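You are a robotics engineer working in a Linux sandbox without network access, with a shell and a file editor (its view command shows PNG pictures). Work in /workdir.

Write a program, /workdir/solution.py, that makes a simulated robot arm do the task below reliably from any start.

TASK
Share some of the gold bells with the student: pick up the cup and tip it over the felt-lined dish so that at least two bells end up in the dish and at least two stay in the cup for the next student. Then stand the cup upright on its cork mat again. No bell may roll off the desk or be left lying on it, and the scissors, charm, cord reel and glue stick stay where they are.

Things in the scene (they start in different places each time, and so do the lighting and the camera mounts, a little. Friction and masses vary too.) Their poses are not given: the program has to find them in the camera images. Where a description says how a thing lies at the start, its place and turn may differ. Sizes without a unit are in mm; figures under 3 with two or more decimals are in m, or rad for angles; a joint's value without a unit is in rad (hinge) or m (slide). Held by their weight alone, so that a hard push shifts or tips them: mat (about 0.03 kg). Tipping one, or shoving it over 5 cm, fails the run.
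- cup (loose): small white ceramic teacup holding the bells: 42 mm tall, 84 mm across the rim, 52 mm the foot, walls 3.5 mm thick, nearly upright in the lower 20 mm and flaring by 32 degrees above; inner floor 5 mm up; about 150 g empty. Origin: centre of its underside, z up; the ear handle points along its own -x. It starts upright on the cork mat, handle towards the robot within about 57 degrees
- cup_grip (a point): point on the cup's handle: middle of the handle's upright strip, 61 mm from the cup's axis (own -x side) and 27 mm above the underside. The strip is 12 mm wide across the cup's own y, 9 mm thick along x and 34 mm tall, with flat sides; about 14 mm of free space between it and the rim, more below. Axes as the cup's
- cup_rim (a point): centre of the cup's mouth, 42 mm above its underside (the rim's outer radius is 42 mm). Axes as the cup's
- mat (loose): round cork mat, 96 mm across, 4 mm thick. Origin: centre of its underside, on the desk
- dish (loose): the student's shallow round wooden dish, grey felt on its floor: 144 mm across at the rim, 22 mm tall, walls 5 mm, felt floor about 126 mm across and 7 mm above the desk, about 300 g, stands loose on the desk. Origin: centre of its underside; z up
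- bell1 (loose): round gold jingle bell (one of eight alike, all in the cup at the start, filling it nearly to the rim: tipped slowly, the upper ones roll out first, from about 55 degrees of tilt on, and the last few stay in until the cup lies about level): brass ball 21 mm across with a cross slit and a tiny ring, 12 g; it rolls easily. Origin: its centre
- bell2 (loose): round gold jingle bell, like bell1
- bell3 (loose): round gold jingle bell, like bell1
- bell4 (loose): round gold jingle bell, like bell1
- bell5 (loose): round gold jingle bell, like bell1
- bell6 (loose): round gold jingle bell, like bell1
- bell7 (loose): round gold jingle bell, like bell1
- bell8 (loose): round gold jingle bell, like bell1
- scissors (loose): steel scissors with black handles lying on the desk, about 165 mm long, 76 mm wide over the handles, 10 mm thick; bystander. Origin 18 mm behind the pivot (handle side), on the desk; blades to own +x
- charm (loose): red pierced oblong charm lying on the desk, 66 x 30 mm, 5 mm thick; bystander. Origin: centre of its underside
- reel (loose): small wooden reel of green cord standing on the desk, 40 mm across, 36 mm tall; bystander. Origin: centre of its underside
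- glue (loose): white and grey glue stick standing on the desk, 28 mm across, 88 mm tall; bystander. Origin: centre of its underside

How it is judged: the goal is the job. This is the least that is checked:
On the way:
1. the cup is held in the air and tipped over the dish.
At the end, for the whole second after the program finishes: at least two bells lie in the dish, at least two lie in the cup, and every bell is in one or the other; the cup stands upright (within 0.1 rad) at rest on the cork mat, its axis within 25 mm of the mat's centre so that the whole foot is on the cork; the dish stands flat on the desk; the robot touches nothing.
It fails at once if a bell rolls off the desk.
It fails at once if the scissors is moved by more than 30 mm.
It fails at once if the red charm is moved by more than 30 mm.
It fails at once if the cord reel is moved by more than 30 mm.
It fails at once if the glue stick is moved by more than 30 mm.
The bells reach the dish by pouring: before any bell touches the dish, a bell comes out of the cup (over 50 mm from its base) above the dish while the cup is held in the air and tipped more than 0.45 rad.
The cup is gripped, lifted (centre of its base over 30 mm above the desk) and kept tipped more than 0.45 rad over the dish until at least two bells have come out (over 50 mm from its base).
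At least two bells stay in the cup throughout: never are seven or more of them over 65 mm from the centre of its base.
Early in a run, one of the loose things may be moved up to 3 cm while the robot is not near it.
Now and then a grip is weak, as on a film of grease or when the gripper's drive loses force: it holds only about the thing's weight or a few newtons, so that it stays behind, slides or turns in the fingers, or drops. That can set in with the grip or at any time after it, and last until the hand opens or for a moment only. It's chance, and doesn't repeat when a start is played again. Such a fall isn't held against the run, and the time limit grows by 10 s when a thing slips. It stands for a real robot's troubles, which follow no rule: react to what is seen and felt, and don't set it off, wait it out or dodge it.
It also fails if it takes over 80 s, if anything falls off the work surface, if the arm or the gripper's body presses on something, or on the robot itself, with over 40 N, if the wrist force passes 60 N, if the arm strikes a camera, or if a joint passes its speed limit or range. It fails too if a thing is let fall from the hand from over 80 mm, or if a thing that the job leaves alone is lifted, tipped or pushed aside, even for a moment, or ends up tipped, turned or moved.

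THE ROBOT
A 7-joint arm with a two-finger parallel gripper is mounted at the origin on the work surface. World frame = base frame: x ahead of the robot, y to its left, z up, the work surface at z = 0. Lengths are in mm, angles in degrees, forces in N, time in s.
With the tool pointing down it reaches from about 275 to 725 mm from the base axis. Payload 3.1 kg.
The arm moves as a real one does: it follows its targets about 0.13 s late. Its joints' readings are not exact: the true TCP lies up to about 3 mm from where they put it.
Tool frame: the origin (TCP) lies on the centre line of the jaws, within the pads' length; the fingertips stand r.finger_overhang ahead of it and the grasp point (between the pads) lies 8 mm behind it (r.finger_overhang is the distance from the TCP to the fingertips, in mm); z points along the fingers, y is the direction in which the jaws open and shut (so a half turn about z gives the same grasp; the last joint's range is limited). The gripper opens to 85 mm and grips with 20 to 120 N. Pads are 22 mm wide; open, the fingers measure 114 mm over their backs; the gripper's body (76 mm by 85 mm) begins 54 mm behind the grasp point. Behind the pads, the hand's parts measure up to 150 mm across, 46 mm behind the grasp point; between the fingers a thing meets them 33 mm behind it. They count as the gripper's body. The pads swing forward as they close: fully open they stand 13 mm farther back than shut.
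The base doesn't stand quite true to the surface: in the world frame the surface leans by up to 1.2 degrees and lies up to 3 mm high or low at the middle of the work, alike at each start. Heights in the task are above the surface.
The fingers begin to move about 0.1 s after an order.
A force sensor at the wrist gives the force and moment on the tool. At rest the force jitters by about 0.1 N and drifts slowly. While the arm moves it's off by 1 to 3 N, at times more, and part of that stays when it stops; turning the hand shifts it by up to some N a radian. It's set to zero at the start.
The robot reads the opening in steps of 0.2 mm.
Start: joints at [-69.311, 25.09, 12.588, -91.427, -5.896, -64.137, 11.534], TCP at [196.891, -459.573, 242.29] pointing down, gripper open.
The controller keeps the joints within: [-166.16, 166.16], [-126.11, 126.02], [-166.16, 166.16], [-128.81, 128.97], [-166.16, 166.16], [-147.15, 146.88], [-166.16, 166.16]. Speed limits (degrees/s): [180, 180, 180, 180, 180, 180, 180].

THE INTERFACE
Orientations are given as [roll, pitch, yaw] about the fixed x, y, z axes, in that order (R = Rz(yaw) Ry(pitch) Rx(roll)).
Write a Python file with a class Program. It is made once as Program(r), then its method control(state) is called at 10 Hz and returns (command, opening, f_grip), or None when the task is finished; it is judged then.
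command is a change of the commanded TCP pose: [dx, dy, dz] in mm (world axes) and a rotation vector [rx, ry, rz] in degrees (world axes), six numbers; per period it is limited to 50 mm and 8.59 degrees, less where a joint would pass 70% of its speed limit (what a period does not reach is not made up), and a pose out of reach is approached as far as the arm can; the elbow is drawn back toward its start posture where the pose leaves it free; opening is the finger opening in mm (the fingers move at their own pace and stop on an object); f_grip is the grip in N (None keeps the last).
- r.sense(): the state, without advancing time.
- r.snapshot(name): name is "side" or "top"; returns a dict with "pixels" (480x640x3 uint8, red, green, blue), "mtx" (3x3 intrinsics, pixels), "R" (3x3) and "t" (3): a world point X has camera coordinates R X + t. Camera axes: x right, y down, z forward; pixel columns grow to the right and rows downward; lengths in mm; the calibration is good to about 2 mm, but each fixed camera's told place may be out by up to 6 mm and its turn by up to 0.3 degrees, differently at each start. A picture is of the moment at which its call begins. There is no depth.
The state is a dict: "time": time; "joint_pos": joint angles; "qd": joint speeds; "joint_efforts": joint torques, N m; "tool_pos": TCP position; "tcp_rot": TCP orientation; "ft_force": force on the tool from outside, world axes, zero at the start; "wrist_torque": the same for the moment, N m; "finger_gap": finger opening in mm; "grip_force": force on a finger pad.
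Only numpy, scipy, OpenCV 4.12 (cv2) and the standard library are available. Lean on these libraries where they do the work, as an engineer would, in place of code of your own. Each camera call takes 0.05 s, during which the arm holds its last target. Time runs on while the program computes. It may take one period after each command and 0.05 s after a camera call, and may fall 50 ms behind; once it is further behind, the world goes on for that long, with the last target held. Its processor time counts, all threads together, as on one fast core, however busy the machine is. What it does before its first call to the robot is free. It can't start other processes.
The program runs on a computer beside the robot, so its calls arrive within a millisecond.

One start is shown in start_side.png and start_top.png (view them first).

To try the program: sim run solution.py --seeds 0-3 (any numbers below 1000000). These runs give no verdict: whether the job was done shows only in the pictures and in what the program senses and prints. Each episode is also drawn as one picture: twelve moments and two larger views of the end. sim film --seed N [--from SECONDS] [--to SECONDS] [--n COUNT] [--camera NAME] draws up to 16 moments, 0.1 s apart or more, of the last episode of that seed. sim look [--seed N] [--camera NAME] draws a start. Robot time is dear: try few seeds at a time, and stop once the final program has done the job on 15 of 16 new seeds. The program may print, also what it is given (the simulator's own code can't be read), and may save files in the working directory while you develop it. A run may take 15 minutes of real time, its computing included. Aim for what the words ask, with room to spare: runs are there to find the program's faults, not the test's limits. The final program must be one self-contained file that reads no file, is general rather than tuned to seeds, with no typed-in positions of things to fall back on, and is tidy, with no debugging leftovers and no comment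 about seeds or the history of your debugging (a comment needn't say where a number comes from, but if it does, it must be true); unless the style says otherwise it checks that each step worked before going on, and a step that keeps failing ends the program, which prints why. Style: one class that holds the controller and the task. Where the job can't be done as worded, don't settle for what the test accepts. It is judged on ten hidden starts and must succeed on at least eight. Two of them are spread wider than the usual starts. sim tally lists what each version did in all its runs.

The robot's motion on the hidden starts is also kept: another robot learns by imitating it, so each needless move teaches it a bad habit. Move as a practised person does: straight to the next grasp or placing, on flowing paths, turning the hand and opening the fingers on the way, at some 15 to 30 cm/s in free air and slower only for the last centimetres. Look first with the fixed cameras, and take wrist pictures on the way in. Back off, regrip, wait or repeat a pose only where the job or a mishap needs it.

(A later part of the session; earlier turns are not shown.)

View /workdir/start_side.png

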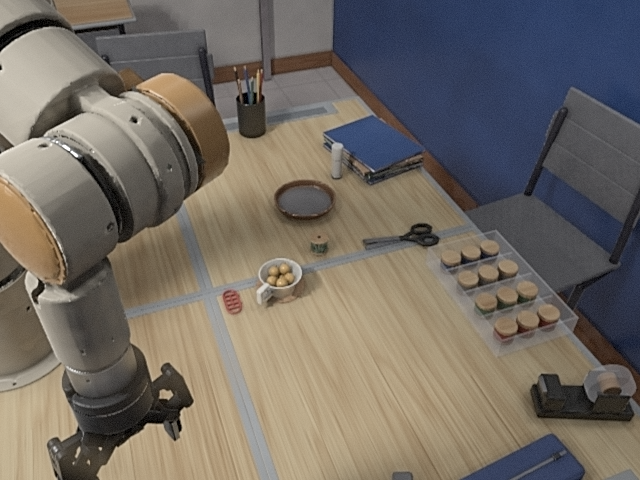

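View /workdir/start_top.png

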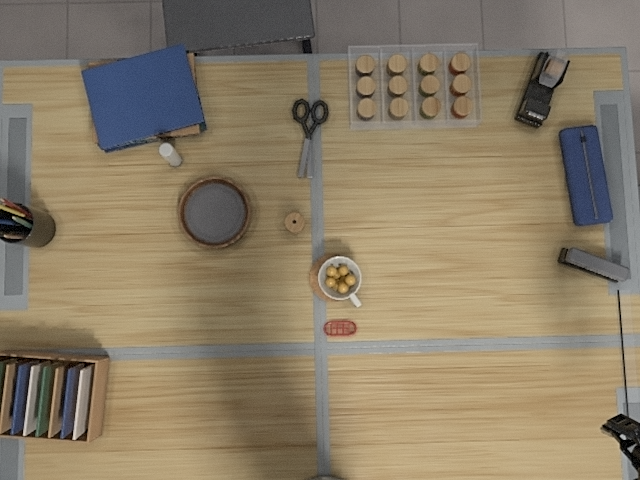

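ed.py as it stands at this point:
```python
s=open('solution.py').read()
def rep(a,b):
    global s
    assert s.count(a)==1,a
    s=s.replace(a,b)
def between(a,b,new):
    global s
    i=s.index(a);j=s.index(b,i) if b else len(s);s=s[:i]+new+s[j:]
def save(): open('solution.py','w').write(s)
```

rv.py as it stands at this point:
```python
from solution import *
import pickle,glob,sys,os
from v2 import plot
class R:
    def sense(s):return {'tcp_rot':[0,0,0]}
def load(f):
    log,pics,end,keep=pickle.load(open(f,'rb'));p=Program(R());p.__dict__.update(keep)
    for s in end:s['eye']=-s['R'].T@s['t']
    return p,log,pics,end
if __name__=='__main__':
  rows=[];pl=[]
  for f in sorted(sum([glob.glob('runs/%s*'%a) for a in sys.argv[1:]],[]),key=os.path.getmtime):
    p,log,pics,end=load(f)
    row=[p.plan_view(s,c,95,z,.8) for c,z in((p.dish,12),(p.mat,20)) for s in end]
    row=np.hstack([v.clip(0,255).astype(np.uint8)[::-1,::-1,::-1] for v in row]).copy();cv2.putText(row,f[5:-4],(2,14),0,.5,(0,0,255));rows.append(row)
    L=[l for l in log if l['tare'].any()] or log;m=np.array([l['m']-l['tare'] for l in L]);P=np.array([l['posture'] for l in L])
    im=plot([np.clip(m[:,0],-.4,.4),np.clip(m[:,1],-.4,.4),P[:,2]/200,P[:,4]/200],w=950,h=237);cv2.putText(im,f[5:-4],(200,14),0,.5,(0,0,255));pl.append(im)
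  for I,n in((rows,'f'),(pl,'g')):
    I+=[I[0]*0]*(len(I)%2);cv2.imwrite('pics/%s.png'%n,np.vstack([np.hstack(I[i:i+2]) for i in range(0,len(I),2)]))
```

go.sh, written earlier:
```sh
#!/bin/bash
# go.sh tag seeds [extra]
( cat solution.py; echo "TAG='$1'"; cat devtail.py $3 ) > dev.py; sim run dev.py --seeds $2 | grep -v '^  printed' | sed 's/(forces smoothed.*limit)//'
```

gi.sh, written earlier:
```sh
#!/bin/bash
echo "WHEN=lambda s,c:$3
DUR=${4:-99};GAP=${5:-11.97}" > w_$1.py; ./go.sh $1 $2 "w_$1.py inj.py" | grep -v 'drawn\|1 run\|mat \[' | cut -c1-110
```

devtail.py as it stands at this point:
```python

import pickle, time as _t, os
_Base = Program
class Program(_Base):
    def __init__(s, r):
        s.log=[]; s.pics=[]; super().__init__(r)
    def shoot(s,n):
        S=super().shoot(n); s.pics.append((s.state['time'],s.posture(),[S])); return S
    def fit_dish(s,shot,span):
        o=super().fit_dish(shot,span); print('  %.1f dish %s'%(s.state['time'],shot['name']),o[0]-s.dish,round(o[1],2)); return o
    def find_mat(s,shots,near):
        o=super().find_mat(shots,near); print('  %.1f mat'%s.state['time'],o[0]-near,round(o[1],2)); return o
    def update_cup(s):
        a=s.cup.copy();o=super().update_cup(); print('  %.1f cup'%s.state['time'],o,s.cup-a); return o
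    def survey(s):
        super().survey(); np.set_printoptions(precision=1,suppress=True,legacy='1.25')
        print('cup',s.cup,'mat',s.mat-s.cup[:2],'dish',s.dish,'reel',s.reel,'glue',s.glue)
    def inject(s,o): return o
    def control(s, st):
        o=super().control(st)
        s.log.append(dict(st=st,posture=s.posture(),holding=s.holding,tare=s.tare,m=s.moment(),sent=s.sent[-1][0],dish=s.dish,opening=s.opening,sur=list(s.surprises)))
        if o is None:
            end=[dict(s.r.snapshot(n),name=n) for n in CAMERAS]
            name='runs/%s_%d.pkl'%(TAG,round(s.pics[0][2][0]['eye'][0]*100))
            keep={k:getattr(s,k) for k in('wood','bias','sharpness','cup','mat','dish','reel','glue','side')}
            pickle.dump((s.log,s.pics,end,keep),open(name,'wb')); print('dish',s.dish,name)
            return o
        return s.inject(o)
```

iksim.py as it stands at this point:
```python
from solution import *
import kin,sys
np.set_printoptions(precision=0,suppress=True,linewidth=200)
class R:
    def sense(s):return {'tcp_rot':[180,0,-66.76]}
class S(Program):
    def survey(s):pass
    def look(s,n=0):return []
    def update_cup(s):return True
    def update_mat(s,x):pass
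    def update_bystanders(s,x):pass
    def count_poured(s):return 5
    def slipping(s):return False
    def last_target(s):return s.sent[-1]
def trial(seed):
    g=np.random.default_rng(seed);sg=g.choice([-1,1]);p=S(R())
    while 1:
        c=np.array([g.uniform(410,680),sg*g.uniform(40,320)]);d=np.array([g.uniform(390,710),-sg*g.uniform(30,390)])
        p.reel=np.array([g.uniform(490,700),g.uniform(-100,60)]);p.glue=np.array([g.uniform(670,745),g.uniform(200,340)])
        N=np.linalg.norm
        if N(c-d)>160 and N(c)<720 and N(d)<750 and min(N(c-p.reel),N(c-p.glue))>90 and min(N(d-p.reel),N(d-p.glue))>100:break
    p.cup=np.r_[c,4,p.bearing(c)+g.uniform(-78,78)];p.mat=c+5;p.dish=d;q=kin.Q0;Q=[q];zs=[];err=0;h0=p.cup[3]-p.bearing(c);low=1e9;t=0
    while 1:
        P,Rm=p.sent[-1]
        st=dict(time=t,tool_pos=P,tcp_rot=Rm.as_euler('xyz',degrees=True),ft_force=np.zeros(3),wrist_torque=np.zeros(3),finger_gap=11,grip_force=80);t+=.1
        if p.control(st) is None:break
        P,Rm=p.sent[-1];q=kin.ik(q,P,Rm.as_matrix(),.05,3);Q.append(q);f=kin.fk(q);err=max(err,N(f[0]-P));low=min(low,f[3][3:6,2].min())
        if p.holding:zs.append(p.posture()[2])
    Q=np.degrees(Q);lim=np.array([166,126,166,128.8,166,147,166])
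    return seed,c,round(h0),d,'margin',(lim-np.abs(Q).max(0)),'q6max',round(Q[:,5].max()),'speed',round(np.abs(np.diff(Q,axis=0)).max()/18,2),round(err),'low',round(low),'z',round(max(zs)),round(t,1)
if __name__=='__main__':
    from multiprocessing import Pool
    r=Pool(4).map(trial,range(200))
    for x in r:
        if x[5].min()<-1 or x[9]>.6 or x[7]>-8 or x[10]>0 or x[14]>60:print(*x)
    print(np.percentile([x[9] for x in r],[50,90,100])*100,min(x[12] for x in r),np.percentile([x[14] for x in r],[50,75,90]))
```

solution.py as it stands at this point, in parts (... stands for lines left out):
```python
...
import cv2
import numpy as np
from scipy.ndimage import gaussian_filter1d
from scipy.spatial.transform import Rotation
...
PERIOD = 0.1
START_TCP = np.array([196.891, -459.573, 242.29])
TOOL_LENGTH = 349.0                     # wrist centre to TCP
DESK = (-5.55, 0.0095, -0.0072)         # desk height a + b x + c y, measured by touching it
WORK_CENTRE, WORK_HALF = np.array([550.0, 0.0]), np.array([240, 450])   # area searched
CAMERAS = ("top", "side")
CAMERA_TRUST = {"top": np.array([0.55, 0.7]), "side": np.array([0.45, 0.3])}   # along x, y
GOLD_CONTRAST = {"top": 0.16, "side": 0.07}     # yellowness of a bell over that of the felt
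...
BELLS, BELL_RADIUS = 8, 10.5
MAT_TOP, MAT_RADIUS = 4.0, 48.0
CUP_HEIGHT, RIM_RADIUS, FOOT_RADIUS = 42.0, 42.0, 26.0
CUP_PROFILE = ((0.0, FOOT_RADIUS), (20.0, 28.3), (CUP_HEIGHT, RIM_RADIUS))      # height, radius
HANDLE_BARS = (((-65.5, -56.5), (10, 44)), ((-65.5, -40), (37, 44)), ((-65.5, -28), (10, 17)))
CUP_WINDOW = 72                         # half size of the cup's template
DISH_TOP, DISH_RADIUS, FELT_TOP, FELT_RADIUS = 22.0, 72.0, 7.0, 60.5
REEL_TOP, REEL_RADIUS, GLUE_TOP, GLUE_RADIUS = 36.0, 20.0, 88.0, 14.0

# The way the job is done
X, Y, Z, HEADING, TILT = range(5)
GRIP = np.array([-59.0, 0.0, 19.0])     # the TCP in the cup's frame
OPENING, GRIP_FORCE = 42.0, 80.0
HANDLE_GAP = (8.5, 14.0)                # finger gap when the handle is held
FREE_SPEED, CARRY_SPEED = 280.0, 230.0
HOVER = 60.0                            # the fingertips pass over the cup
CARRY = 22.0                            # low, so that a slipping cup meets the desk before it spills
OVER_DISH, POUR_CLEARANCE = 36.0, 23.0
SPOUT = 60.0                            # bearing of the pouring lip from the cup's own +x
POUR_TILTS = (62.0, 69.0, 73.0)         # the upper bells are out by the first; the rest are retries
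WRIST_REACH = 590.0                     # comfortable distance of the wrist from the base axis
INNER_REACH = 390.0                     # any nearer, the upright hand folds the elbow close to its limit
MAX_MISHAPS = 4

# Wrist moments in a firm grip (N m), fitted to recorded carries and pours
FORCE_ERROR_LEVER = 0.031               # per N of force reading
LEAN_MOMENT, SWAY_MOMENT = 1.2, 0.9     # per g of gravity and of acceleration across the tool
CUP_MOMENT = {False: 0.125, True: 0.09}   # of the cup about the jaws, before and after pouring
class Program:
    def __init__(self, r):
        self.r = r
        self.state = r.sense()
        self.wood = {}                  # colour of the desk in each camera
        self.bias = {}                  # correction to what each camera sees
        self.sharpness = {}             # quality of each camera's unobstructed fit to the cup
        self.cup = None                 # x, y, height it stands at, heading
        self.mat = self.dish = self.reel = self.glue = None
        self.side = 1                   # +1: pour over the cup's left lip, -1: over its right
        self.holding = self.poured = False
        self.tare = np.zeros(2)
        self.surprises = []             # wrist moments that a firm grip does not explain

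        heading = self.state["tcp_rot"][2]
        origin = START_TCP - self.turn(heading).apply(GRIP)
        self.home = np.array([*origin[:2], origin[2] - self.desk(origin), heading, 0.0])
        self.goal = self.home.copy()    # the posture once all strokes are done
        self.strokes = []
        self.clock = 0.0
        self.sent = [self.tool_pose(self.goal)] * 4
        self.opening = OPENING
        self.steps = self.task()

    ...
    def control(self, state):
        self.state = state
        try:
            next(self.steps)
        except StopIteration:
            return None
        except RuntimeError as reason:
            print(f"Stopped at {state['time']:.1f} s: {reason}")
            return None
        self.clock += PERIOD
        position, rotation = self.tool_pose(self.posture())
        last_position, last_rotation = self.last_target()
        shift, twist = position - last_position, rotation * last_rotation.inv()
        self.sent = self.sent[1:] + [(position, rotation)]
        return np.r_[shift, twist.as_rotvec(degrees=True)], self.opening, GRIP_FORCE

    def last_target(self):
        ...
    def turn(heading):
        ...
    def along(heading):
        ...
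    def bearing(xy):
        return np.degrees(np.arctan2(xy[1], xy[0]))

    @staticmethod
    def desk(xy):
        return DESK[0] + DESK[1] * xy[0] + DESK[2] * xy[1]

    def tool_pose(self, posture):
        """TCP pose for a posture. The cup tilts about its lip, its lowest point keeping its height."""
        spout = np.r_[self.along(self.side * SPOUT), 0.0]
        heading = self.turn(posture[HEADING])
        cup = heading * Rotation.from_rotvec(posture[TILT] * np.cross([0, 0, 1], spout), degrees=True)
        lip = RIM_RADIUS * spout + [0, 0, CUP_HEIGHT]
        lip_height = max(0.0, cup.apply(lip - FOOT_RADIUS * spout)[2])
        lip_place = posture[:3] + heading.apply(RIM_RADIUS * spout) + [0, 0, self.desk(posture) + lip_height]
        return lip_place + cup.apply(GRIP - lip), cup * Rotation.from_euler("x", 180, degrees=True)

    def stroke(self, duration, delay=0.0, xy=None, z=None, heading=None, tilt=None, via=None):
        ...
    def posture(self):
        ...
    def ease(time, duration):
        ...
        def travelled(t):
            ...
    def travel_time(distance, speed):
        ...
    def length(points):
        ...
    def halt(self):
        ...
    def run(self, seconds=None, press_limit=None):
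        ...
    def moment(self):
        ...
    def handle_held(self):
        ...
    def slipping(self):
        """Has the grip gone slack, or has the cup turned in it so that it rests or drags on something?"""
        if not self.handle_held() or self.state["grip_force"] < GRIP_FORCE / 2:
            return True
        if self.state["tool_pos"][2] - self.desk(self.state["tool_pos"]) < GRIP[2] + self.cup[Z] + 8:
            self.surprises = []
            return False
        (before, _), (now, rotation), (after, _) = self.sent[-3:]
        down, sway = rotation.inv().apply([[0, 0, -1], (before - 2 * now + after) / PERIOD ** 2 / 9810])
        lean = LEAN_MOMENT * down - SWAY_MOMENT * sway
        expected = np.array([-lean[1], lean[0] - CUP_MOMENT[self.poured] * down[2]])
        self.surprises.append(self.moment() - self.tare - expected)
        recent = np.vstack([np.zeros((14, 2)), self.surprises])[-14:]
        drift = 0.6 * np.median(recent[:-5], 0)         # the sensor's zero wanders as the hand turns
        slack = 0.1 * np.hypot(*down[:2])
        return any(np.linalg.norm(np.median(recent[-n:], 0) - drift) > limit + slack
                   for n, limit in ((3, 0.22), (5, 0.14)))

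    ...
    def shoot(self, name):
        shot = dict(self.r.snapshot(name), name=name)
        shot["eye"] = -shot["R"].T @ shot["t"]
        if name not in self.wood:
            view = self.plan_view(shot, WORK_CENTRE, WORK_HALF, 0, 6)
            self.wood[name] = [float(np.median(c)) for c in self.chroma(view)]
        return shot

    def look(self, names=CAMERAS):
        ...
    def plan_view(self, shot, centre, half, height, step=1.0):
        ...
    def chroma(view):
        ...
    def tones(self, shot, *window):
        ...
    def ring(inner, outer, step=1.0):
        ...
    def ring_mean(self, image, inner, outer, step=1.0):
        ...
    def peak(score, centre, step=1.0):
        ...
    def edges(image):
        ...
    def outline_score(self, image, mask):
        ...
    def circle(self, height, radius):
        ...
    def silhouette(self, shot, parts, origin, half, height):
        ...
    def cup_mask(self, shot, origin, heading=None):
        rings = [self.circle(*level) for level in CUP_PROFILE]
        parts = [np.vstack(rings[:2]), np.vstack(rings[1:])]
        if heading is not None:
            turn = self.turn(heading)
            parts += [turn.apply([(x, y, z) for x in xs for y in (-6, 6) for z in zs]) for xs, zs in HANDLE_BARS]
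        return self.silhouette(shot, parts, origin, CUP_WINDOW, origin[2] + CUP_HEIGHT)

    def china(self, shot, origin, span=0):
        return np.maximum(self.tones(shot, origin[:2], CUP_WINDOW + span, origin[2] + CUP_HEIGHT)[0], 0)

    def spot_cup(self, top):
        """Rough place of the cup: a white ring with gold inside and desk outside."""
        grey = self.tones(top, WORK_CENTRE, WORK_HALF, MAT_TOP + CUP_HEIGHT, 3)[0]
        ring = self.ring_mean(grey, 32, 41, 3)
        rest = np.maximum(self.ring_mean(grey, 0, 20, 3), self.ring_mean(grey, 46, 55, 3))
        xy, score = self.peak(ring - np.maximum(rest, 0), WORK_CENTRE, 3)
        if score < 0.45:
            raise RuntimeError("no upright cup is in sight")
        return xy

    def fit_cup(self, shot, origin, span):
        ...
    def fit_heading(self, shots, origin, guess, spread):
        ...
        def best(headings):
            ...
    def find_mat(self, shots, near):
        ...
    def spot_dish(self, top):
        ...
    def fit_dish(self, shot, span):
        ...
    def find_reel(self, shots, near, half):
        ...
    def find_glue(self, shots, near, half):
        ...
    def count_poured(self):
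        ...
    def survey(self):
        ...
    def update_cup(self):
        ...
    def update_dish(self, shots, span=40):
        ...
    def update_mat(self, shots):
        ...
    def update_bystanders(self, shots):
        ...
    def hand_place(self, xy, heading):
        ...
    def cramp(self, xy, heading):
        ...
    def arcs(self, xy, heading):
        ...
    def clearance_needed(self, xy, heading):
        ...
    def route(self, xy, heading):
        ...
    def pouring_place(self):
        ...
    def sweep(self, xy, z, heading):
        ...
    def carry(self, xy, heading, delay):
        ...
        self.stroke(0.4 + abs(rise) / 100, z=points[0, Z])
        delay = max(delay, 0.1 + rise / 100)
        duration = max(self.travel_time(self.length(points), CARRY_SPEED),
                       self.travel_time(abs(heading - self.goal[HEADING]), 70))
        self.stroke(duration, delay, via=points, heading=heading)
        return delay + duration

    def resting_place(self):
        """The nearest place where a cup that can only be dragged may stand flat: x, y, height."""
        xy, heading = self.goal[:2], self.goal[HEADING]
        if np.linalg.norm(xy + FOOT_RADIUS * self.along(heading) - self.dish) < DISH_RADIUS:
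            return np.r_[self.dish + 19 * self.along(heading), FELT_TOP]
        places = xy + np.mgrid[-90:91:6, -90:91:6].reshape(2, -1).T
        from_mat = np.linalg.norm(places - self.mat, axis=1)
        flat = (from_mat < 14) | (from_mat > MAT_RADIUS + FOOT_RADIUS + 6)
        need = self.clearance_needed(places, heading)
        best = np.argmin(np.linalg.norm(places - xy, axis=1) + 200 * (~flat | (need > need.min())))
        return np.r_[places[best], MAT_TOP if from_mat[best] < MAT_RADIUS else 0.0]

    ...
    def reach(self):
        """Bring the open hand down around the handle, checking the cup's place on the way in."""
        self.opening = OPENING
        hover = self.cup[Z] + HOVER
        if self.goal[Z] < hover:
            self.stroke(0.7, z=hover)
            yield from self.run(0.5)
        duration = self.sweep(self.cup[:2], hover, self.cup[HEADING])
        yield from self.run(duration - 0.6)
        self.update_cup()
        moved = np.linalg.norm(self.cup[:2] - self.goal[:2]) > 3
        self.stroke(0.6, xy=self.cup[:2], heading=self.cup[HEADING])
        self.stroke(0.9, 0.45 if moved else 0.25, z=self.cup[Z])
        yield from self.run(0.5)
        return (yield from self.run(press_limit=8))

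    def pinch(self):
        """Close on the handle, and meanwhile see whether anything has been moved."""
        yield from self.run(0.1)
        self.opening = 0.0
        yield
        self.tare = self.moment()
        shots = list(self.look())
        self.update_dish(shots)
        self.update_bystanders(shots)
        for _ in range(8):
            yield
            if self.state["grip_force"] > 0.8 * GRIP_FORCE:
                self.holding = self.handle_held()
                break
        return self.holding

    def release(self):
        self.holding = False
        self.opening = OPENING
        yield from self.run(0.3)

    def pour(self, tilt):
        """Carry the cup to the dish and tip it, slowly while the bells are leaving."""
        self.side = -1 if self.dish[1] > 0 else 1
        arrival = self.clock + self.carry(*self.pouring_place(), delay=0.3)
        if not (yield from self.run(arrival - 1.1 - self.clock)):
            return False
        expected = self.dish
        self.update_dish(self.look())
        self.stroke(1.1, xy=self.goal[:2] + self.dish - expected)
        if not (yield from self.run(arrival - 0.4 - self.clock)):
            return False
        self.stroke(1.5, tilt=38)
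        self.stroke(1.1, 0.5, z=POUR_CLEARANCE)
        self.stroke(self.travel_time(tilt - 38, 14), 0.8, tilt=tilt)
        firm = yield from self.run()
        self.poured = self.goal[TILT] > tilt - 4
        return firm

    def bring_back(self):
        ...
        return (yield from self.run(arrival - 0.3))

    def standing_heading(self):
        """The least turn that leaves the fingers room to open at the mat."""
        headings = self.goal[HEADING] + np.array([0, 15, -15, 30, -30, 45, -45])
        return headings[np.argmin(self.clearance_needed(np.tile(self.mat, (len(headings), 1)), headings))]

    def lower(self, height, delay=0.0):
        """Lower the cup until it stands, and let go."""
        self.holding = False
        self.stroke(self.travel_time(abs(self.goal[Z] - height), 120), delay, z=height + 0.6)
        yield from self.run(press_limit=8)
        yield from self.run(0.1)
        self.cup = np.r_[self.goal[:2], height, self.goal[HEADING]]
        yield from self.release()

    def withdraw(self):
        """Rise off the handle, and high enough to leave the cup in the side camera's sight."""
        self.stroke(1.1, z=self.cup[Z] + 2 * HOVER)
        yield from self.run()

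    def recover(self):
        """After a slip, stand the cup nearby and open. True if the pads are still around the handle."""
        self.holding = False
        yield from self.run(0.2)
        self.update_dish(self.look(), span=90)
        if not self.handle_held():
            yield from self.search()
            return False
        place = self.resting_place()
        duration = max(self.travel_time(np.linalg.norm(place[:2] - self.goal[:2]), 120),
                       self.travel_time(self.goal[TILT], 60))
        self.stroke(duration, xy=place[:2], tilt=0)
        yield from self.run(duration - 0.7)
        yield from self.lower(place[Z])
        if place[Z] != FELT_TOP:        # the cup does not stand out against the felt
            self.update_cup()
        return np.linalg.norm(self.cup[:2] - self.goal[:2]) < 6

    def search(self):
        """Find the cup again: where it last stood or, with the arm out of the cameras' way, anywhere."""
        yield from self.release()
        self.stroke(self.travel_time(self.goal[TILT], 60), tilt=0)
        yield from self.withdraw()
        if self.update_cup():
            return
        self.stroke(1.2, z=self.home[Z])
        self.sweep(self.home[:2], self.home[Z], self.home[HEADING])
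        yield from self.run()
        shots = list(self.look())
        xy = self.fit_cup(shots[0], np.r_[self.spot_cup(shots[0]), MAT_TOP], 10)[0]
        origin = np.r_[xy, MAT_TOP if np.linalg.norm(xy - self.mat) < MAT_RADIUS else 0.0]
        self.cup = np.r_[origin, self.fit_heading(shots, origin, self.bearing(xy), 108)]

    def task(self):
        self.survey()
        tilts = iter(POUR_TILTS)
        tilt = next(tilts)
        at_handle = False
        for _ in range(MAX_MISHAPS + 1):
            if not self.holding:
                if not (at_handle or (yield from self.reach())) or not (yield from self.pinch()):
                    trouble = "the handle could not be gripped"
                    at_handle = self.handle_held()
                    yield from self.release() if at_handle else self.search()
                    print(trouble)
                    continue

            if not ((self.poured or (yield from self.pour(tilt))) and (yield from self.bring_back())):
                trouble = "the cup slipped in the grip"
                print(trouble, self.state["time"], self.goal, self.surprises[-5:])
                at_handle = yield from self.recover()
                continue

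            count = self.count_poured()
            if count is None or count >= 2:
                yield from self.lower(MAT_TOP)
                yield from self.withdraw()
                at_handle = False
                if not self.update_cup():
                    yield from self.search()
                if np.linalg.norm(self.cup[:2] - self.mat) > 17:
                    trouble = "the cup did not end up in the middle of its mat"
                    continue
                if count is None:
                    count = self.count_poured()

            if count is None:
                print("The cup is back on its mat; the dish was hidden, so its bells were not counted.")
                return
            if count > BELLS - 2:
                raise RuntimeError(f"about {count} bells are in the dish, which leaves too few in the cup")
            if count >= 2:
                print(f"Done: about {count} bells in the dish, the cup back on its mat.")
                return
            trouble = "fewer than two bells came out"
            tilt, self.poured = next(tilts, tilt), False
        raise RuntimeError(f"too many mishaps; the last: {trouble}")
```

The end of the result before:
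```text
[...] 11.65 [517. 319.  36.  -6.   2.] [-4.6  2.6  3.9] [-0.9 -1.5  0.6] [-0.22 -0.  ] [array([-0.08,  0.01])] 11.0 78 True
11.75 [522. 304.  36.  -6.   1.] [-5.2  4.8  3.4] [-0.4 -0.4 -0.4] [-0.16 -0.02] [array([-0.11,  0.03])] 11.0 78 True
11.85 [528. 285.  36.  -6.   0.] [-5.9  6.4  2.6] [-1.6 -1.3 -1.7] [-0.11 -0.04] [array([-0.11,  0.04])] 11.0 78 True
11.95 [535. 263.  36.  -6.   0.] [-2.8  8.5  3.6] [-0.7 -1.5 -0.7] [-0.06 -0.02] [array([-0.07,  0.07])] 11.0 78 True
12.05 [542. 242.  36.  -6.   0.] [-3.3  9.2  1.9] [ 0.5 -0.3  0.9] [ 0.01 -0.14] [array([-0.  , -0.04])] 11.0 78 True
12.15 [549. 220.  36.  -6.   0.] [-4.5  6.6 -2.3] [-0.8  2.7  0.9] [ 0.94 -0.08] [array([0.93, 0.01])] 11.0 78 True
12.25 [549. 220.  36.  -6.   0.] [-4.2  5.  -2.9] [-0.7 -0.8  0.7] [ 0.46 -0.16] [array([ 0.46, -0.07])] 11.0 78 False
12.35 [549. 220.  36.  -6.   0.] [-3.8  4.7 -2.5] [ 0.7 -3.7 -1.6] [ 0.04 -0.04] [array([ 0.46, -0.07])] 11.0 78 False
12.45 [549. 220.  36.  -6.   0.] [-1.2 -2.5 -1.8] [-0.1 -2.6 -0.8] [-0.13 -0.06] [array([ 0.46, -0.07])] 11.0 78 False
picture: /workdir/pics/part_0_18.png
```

```bash
cd /workdir; python3 - <<'E'
from ed import *
rep("OPENING, GRIP_FORCE = 42.0, 80.0","OPENING, FIRM_GRIP, SOFT_GRIP = 42.0, 80.0, 25.0")
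rep("self.opening, GRIP_FORCE","self.opening, self.squeeze")
rep("GRIP_FORCE / 2:","FIRM_GRIP / 2:")
rep("0.8 * GRIP_FORCE","0.8 * FIRM_GRIP")
rep("        self.opening = OPENING\n        self.steps","        self.opening, self.squeeze = OPENING, FIRM_GRIP\n        self.steps")
rep("OVER_DISH, POUR_CLEARANCE = 36.0, 23.0\n","OVER_DISH, POUR_CLEARANCE = 36.0, 25.0\nLIP_CLEARANCE = 37.0                    # passes over bells that lie in the dish\n")
rep('''        lip_height = max(0.0, cup.apply(lip - FOOT_RADIUS * spout)[2])
        lip_place = posture[:3] + heading.apply(RIM_RADIUS * spout) + [0, 0, self.desk(posture) + lip_height]
''','''        lip_place = posture[:3] + heading.apply(RIM_RADIUS * spout)
        lip_place[Z] += self.desk(posture) + self.lip_height(posture[TILT])
''')
rep('''    def tool_pose(self''','''    def lip_height(self, tilt):
        """Height of the lip above the lowest point of the tilted cup."""
        return max(0.0, self.along(tilt) @ [CUP_HEIGHT, FOOT_RADIUS - RIM_RADIUS])

    def tool_pose(self''')
rep("self.stroke(self.travel_time(tilt - 38, 14), 0.8, tilt=tilt)","self.stroke(self.travel_time(tilt - 38, 14), 0.8, z=LIP_CLEARANCE - self.lip_height(tilt), tilt=tilt)")
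rep('''        shot = dict(self.r.snapshot(name), name=name)
''','''        state = self.r.sense()
        shot = dict(self.r.snapshot(name), name=name, state=state)
''')
between("    def update_cup","    def update_mat",'''    def sight_cup(self, shot, origin):
        """Place of an upright cup near origin, or None if this camera does not show it well."""
        xy, quality = self.fit_cup(shot, origin, 40)
        return xy if quality > 0.55 * self.sharpness[shot["name"]] else None

    def update_cup(self, spread):
        """Follow the standing cup if it has moved, and turned by up to spread. False if it is not in sight."""
        for shot in self.look(("side", "top")):
            xy = self.sight_cup(shot, self.cup[:3])
            if xy is not None:
                if np.linalg.norm(xy - self.cup[:2]) > 4:
                    origin = np.r_[xy, self.cup[Z]]
                    self.cup = np.r_[origin, self.fit_heading([shot], origin, self.cup[HEADING], spread)]
                return True
        return False

    def droop(self, side):
        """How far below its place in the upright hand the side camera sees the cup; None if hidden."""
        tcp, heading = side["state"]["tool_pos"], side["state"]["tcp_rot"][2]
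        origin = tcp - self.turn(heading).apply(GRIP) - [0, 0, self.desk(tcp)]
        xy = self.sight_cup(side, origin)
        if xy is None:
            return None
        sight = side["eye"] - origin
        return (xy - origin[:2]) @ sight[:2] * sight[2] / (sight[:2] @ sight[:2])

    def update_dish(self, shots, span=40):
        """Follow the dish if it has moved. False if it is not in sight."""
        for shot in shots:
            xy, quality = self.fit_dish(shot, span)
            if quality > 0.24:
                self.dish = xy
                return True
        return False

''')
rep("        self.update_cup()\n        moved","        self.update_cup(spread=18)\n        moved")
rep("> 3\n        self.stroke(0.6","> 0.5\n        self.stroke(0.6")
between("    def pinch","    def release",'''    def pinch(self):
        """Close on the handle, and meanwhile see whether anything has been moved."""
        readings = [self.moment()]
        yield
        self.opening, self.squeeze = 0.0, FIRM_GRIP
        readings.append(self.moment())
        yield
        self.tare = np.median([*readings, self.moment()], 0)
        shots = list(self.look())
        self.update_dish(shots)
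        self.update_bystanders(shots)
        print("  pinch droop", self.droop(shots[1]))
        for _ in range(8):
            yield
            if self.state["grip_force"] > 0.8 * FIRM_GRIP:
                self.holding = self.handle_held()
                break
        return self.holding

''')
rep('''        if not (yield from self.run(arrival - 1.1 - self.clock)):
            return False
        expected = self.dish
        self.update_dish(self.look())
''','''        if not (yield from self.run(0.6)):
            return False
        print("  lift droop", self.droop(self.shoot("side")), np.array(self.surprises)[:,1]*100)
        if not (yield from self.run(arrival - 1.1 - self.clock)):
            return False
        expected = self.dish
        shots = list(self.look())
        self.update_dish(shots)
        print("  mid droop", self.droop(shots[1]), self.posture())
''')
between("    def recover","    def task",'''    def recover(self):
        """After a slip, stand the cup nearby and open. True if the pads are ready around the handle."""
        self.holding = False
        yield from self.run(0.3)
        near_dish = np.linalg.norm(self.goal[:2] - self.dish) < 2.5 * DISH_RADIUS
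        dish_known = not near_dish or self.update_dish(self.look(), span=120)
        if not self.handle_held():
            yield from self.search(stand_back=not dish_known)
            return False
        place = self.resting_place() if dish_known else np.r_[self.goal[:2], 0.0]
        duration = max(self.travel_time(np.linalg.norm(place[:2] - self.goal[:2]), 120),
                       self.travel_time(self.goal[TILT], 60))
        self.stroke(duration, xy=place[:2], tilt=0)
        yield from self.run(duration - 0.6)
        self.squeeze = SOFT_GRIP        # lets the cup turn back as it settles
        yield from self.lower(place[Z], speed=40)
        if not dish_known:
            yield from self.search(stand_back=True)
            return False
        seen = None if self.in_dish(self.cup) else self.sight_cup(self.shoot("side"), self.cup[:3])
        if seen is not None:
            ahead = self.along(self.cup[HEADING])
            slide = np.clip((seen - self.cup[:2]) @ ahead, -15, 15)
            self.cup[:2] += slide * ahead * (abs(slide) > 4)
        if np.linalg.norm(self.cup[:3] - self.goal[:3]) > 2:
            self.stroke(0.5, xy=self.cup[:2], z=self.cup[Z])
            yield from self.run()
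        return True

    def search(self, stand_back=False):
        """Find the cup again: where it last stood or, with the arm out of the cameras' way, anywhere."""
        yield from self.release()
        self.stroke(self.travel_time(self.goal[TILT], 60), tilt=0)
        yield from self.withdraw()
        if not stand_back and not self.in_dish(self.cup) and self.update_cup(spread=42):
            return
        self.sweep(self.home[:2], self.home[Z], self.home[HEADING])
        yield from self.run()
        shots = list(self.look())
        if not self.update_dish(shots, span=180):
            raise RuntimeError("the dish is no longer in sight")
        if self.in_dish(self.cup):      # it does not stand out against the felt, so trust where it was put
            self.cup[Z] = FELT_TOP
            return
        xy = self.fit_cup(shots[0], np.r_[self.spot_cup(shots[0]), MAT_TOP], 10)[0]
        origin = np.r_[xy, MAT_TOP if np.linalg.norm(xy - self.mat) < MAT_RADIUS else 0.0]
        self.cup = np.r_[origin, self.fit_heading(shots, origin, self.bearing(xy), 108)]

''')
rep("    def lower(self, height, delay=0.0):","    def lower(self, height, speed):")
rep("abs(self.goal[Z] - height), 120), delay, z=","abs(self.goal[Z] - height), speed), z=")
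rep("self.lower(MAT_TOP)","self.lower(MAT_TOP, speed=120)")
rep("if not self.update_cup():","if not self.update_cup(spread=0):")
rep("        self.update_cup(spread=18)\n","        if not self.in_dish(self.cup):\n            self.update_cup(spread=18)\n")
rep('''    def resting_place(self):''','''    def in_dish(self, xy):
        return np.linalg.norm(xy[:2] - self.dish) < DISH_RADIUS

    def resting_place(self):''')
rep("if np.linalg.norm(xy + FOOT_RADIUS * self.along(heading) - self.dish) < DISH_RADIUS:","if self.in_dish(xy + FOOT_RADIUS / 2 * self.along(heading)):")
rep('''self.goal, self.surprises[-5:])''','''self.goal, np.ravel(self.surprises[-4:])*100)''')
save()
E
sed -i 's/def update_cup(s):/def update_cup(s,spread):/; s/super().update_cup()/super().update_cup(spread)/' devtail.py; sed -i 's/def update_cup(s)/def update_cup(s,spread)/' iksim.py
./go.sh e 20-25 | grep -v 'drawn\|mat \['; ./gi.sh e1 14 True;
```

```text
seed 20: ran (15.9 s)
  peaks : {'wrist_N': 4.77, 'joint_speed': 0.36}
      1.5 cup True [0. 0. 0. 0.]
      3.0 dish top [  0. -26.] 0.71
      pinch droop 1.2169479555456968
      lift droop 3.9591515457671216 [ 1.6 -3. ]
      4.7 dish top [0. 0.] 0.65
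      mid droop 5.701018457411018 [470.  -82.5  29.9 -26.4   0. ]
      12.0 dish top [0. 0.] 0.56
      14.4 cup True [-3. -4.  0. -1.]
    Done: about 6 bells in the dish, the cup back on its mat.
    dish [511.  43.] runs/e_46165.pkl
seed 21: ran (10.95 s)
  peaks : {'wrist_N': 14.27, 'joint_speed': 0.17}
      3.1 cup True [ 3. 12.  0. -1.]
      5.7 cup False [0. 0. 0. 0.]
      9.4 dish top [ 17. -25.] 0.65
    Stopped at 9.4 s: no upright cup is in sight
    dish [ 591. -190.] runs/e_46122.pkl
seed 22: ran (16.0 s)
  peaks : {'wrist_N': 3.79, 'joint_speed': 0.35}
      2.1 cup True [0. 0. 0. 0.]
      3.5 dish top [1. 2.] 0.68
      pinch droop 0.49749867794658836
      lift droop 1.4204727932958632 [-0.2  7.7]
      5.1 dish top [ 16. -10.] 0.27
      mid droop 0.9182907054711071 [535.7 -61.2  32.   -6.4   0. ]
      12.1 dish top [ 1. -1.] 0.49
      14.6 cup True [0. 0. 0. 0.]
    Done: about 5 bells in the dish, the cup back on its mat.
    dish [528.  49.] runs/e_43396.pkl
seed 23: ran (17.4 s)
  peaks : {'wrist_N': 5.25, 'joint_speed': 0.34}
      2.7 cup True [0. 0. 0. 0.]
      4.2 dish top [ 12. -20.] 0.68
      pinch droop 0.8343160392958294
      lift droop 4.6773288252899246 [ 1.8 -7.4]
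      6.1 dish top [0. 0.] 0.68
      mid droop 3.262849240022296 [ 508.9 -108.4   31.   -13.3    0. ]
      13.5 dish top [1. 1.] 0.59
      15.9 cup True [-5. -2.  0.  0.]
    Done: about 5 bells in the dish, the cup back on its mat.
    dish [ 556. -227.] runs/e_45198.pkl
seed 24: ran (17.4 s)
  peaks : {'wrist_N': 4.44, 'joint_speed': 0.36}
      2.3 cup True [0. 0. 0. 0.]
      3.8 dish top [-10. -30.] 0.66
      pinch droop None
      lift droop None [-1.2  5. ]
      5.9 dish top [0. 0.] 0.38
      mid droop None [488.8  86.8  31.5  27.9   0. ]
      13.5 dish top [0. 0.] 0.56
      15.9 cup True [-4.  2.  0. -4.]
    Done: about 5 bells in the dish, the cup back on its mat.
    dish [453. 207.] runs/e_45138.pkl
seed 25: ran (16.1 s)
  peaks : {'wrist_N': 4.5, 'joint_speed': 0.31}
      2.6 cup True [0. 0. 0. 0.]
      4.0 dish top [ 14. -11.] 0.62
      pinch droop 0.5194067240663507
      lift droop 0.2541872487336138 [-0.8 -6.9]
      5.4 dish top [0. 0.] 0.59
      mid droop None [525.6 -21.9  35.6  -1.9   0. ]
      12.2 dish top [0. 1.] 0.48
      14.7 cup True [0. 0. 0. 0.]
    Done: about 4 bells in the dish, the cup back on its mat.
    dish [ 546. -131.] runs/e_43682.pkl
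6 run
seed 14: ran (19.85 s)
  peaks : {'wrist_N': 5.44, 'joint_speed': 0.38}
      1.9 cup True [0. 0. 0. 0.]
      3.4 dish top [22. -6.] 0.69
      pinch droop 0.6005330119740778
    inject 3.6 [ 598.1 -252.7    4.6   -9.9    0. ]
      lift droop 14.754355837024638 [19.6 14.1]
    the cup slipped in the grip 5.0 [ 648.4 -112.7   22.5  -27.4    0. ] [-5.8 10.  -7.8 14.2 -9.9 13.3 -9.2 1
      5.3 dish top [-1.  0.] 0.4
      7.4 dish top [0. 0.] 0.42
      pinch droop 0.0
      lift droop 2.16564170009438 [-0.4 -3.9]
      8.7 dish top [ 0. -1.] 0.31
      mid droop None [666.4 -61.8  35.9 -33.8   0. ]
      15.9 dish top [1. 1.] 0.61
      18.4 cup True [0. 0. 0. 0.]
    Done: about 5 bells in the dish, the cup back on its mat.
    dish [700.  38.] runs/e1_46048.pkl
```

```bash
cd /workdir; cat > t12.py <<'E'
from rv import *
np.set_printoptions(precision=1,suppress=True,linewidth=220)
rows=[]
for n in sys.argv[1:]:
    p,log,pics,end=load(glob.glob('runs/%s*'%n)[0]);c=log[0]['posture'];row=[]
    o=np.r_[p.fit_cup(pics[0][2][0],np.r_[p.spot_cup(pics[0][2][0]),4],20)[0],4];print(p.sharpness)
    for t,c,S in pics[:8]:
        s=S[0];print(t,s['name'],c,[(a-o[:2],round(b,2)) for a,b in[p.fit_cup(s,o,40)]])
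        row.append(np.vstack([p.plan_view(s,o[:2],110,46).clip(0,255).astype(np.uint8)[...,::-1],cv2.cvtColor((p.china(s,o,38)*255).astype(np.uint8),8)]))
    rows.append(np.hstack(row+[row[0]*0]*(8-len(row))))
cv2.imwrite('pics/f.png',np.vstack(rows))
E
python3 t12.py e_46122 e_45138
```

View /workdir/pics/f.png

```text
{'top': 0.6207400560379028, 'side': 0.27978840470314026}
0.0 top [ 220.2 -513.8  223.   -66.8    0. ] [(array([0., 0.]), 0.62)]
0.0 side [ 220.2 -513.8  223.   -66.8    0. ] [(array([0., 0.]), 0.28)]
3.1 side [531.1 154.4  77.6  59.2   0. ] [(array([ 3., 12.]), 0.19)]
5.65 side [552.5 233.5 124.   70.    0. ] [(array([ 20., -12.]), 0.15)]
5.65 top [552.5 233.5 124.   70.    0. ] [(array([-7., 35.]), 0.13)]
9.45 top [ 220.2 -513.8  223.   -66.8    0. ] [(array([ 16., -21.]), 0.22)]
9.45 side [ 220.2 -513.8  223.   -66.8    0. ] [(array([ 19., -14.]), 0.22)]
{'top': 0.7141672968864441, 'side': 0.4907911419868469}
0.0 top [ 220.2 -513.8  223.   -66.8    0. ] [(array([0., 0.]), 0.71)]
0.0 side [ 220.2 -513.8  223.   -66.8    0. ] [(array([0., 0.]), 0.49)]
2.3 side [ 600.3 -164.7   79.3   37.6    0. ] [(array([0., 0.]), 0.37)]
3.75 top [ 640.9 -127.4    4.    48.8    0. ] [(array([ 31., -23.]), 0.19)]
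3.75 side [ 640.9 -127.4    4.    48.8    0. ] [(array([ 0., -4.]), 0.26)]
4.65 side [ 634.8 -120.1   22.    48.     0. ] [(array([ 3., 13.]), 0.18)]
5.9 top [488.8  86.8  31.5  27.9   0. ] [(array([-6., 40.]), 0.01)]
5.9 side [488.8  86.8  31.5  27.9   0. ] [(array([-40., -34.]), 0.01)]
```

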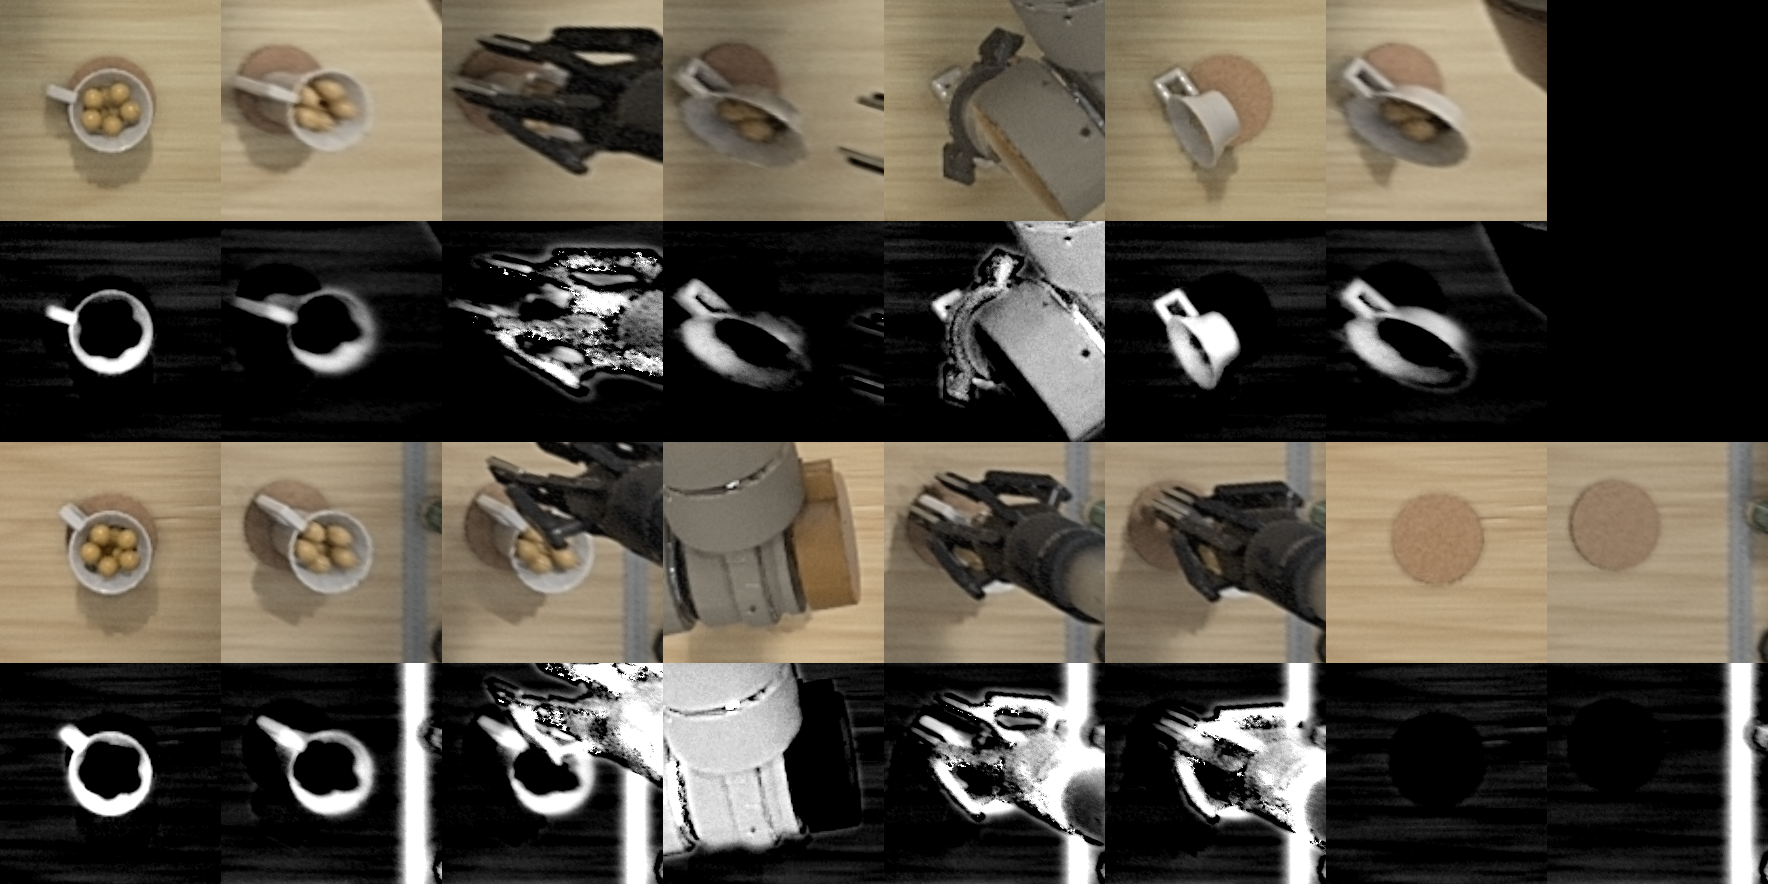

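```bash
cd /workdir; python3 - <<'E'
from ed import *
between("    def china(","    def spot_cup",'''    def hand_mask(self, shot, origin, half):
        """Plan view mask, at the height of the cup's rim, of what the hand and wrist hide."""
        state = shot["state"]
        fingers = state["finger_gap"] / 2 + 16

        def slab(x, y, z):
            return [(i * x, j * y, z) for i in (-1, 1) for j in (-1, 1)]

        parts = [slab(12, fingers, 11) + slab(12, fingers, -30),
                 slab(14, fingers, -25) + slab(20, 66, -65) + slab(20, 45, -105),
                 np.vstack([self.circle(-70, 42), self.circle(-TOOL_LENGTH, 42)]),
                 np.vstack([self.circle(60 - TOOL_LENGTH, 90), self.circle(-60 - TOOL_LENGTH, 90)])]
        tool = Rotation.from_euler("xyz", state["tcp_rot"], degrees=True)
        tcp = state["tool_pos"] - origin - [0, 0, self.desk(origin)]
        return self.silhouette(shot, [tcp + tool.apply(part) for part in parts], origin, half, origin[2] + CUP_HEIGHT)

    def china(self, shot, origin, span=0):
        grey = self.tones(shot, origin[:2], CUP_WINDOW + span, origin[2] + CUP_HEIGHT)[0]
        return np.maximum(grey, 0) * (1 - self.hand_mask(shot, origin, CUP_WINDOW + span))

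''')
between("    def sight_cup","    def update_cup",'''    def sight_cup(self, shot, origin):
        """Place of an upright cup near origin, or None if this camera does not show it well."""
        xy, quality = self.fit_cup(shot, origin, 40)
        found = np.r_[xy, origin[2]]
        mask = self.cup_mask(shot, found)
        outline = self.edges(mask) * mask
        in_sight = 1 - np.vdot(outline, self.hand_mask(shot, found, CUP_WINDOW)) / outline.sum()
        self.dbg = in_sight, quality / self.sharpness[shot["name"]]
        return xy if in_sight > 0.55 and quality > 0.7 * in_sight * self.sharpness[shot["name"]] else None

''')
rep('''        slack = 0.1 * np.hypot(*down[:2])
        return any(np.linalg.norm(np.median(recent[-n:], 0) - drift) > limit + slack
                   for n, limit in ((3, 0.22), (5, 0.14)))
''','''        brief, lasting = (np.linalg.norm(np.median(recent[-n:], 0) - drift) for n in (3, 5))
        slack = 0.1 * np.hypot(*down[:2])
        if brief > 0.22 + slack or lasting > 0.14 + slack:
            return True

        # Just after lifting, and when the moment is in doubt, ask the side camera.
        lifted = len(self.surprises) == 2
        droop = None
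        if (lifted or (lasting > 0.09 and len(self.surprises) % 3 == 0)) and down[2] > 0.999:
            droop = self.droop(self.shoot("side"))
            print("  droop", self.state["time"], droop, round(lasting*100), np.ravel(self.surprises[-2:])*100)
        return droop > 9 if droop is not None else lifted and recent[-2:, 1].mean() > 0.1
''')
rep('''        xy = self.sight_cup(side, origin)
        if xy is None:''','''        xy = None if self.in_dish(origin, margin=30) else self.sight_cup(side, origin)
        if xy is None:''')
rep('''    def in_dish(self, xy):
        return np.linalg.norm(xy[:2] - self.dish) < DISH_RADIUS
''','''    def in_dish(self, xy, margin=0.0):
        return np.linalg.norm(xy[:2] - self.dish) < DISH_RADIUS + margin
''')
rep("        near_dish = np.linalg.norm(self.goal[:2] - self.dish) < 2.5 * DISH_RADIUS\n        dish_known = not near_dish or","        dish_known = not self.in_dish(self.goal, margin=110) or")
rep('''        print("  pinch droop", self.droop(shots[1]))
''','')
between("        if not (yield from self.run(0.6)):","        self.stroke(1.1, xy=self.goal",'''        if not (yield from self.run(arrival - 1.1 - self.clock)):
            return False
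        expected = self.dish
        self.update_dish(self.look())
''')
rep("self.run(duration - 0.6)\n        if not self.in_dish","self.run(duration - 0.8)\n        if not self.in_dish")
rep('''        self.stroke(0.6, xy=self.cup[:2], heading=self.cup[HEADING])
        self.stroke(0.9, 0.45 if moved else 0.25, z=self.cup[Z])
        yield from self.run(0.5)
''','''        self.stroke(0.8, xy=self.cup[:2], heading=self.cup[HEADING])
        self.stroke(0.9, 0.6 if moved else 0.5, z=self.cup[Z])
        yield from self.run(0.7)
''')
save()
E
cat > t13.py <<'E'
from rv import *
np.set_printoptions(precision=1,suppress=True,linewidth=250,legacy='1.25')
rows=[]
for f in sorted(glob.glob('runs/e*')):
    p,log,pics,end=load(f);o=np.r_[p.fit_cup(pics[0][2][0],np.r_[p.spot_cup(pics[0][2][0]),4],20)[0],4];out=[];row=[]
    for t,c,S in pics[2:]:
        s=S[0];st=s['state'];tcp=st['tool_pos']
        if s['name']!='side' or c[4]>1:continue
        q=o if t<pics[2][0]+.1 else np.r_[p.mat,4] if c[2]>100 else tcp-p.turn(st['tcp_rot'][2]).apply(GRIP)-[0,0,p.desk(tcp)]
        xy=p.sight_cup(s,q);out.append('%.1f %s %.2f %.2f|'%(t,None if xy is None else xy-q[:2],*p.dbg))
        v=p.plan_view(s,q[:2],100,q[2]+42).clip(0,255).astype(np.uint8)[...,::-1].copy();cv2.drawContours(v,cv2.findContours(p.hand_mask(s,q,100).astype(np.uint8),1,1)[0],-1,(0,0,255));row.append(v)
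    print(f[5:13],*out);rows.append(np.hstack((row+[row[0]*0]*8)[:8]))
cv2.imwrite('pics/f.png',np.vstack(rows))
E
python3 t13.py
```

View /workdir/pics/f.png

```text
e1_46048 1.9 [0. 0.] 1.00 0.94| 3.4 [-1.  0.] 0.65 0.59| 4.2 [ -8. -10.] 0.69 0.61| 7.2 [ 1. -1.] 0.93 0.95| 7.4 [ 1. -1.] 0.93 0.98| 8.3 [ 0. -4.] 0.99 0.95| 8.7 [-1.  1.] 1.00 0.79| 18.4 [0. 0.] 1.00 1.16|
e_43396. 2.1 [0. 1.] 1.00 1.11| 3.5 [-1.  0.] 0.66 0.82| 4.5 [ 0. -1.] 0.68 0.89| 5.1 [ 0. -1.] 0.72 0.88| 14.6 [1. 0.] 1.00 1.29|
e_43682. 2.6 [0. 0.] 1.00 0.74| 4.0 [-1. -1.] 0.77 0.58| 5.0 [0. 0.] 0.78 0.61| 5.4 None 1.00 0.46| 14.7 [0. 3.] 1.00 0.97|
e_45138. 2.3 [-1.  0.] 0.59 0.55| 3.8 None 0.22 0.11| 4.7 None 0.33 0.04| 5.9 None 0.50 0.33| 15.9 [-4.  2.] 0.88 0.79|
e_45198. 2.7 [ 0. -1.] 0.84 0.96| 4.2 [ 0. -1.] 0.80 1.26| 5.0 [-3. -5.] 0.82 1.31| 6.1 [-4. -2.] 0.77 1.08| 15.9 [-5. -2.] 1.00 1.64|
e_46122. 3.1 None 0.17 0.06| 5.7 None 1.00 0.56| 9.4 [ 24. -19.] 1.00 0.77|
e_46165. 1.5 [0. 0.] 1.00 1.00| 3.0 [ 0. -1.] 0.88 0.84| 3.9 [-1. -3.] 0.90 0.89| 4.7 [-2. -5.] 0.97 0.76| 14.4 [-3. -4.] 1.00 1.15|
```

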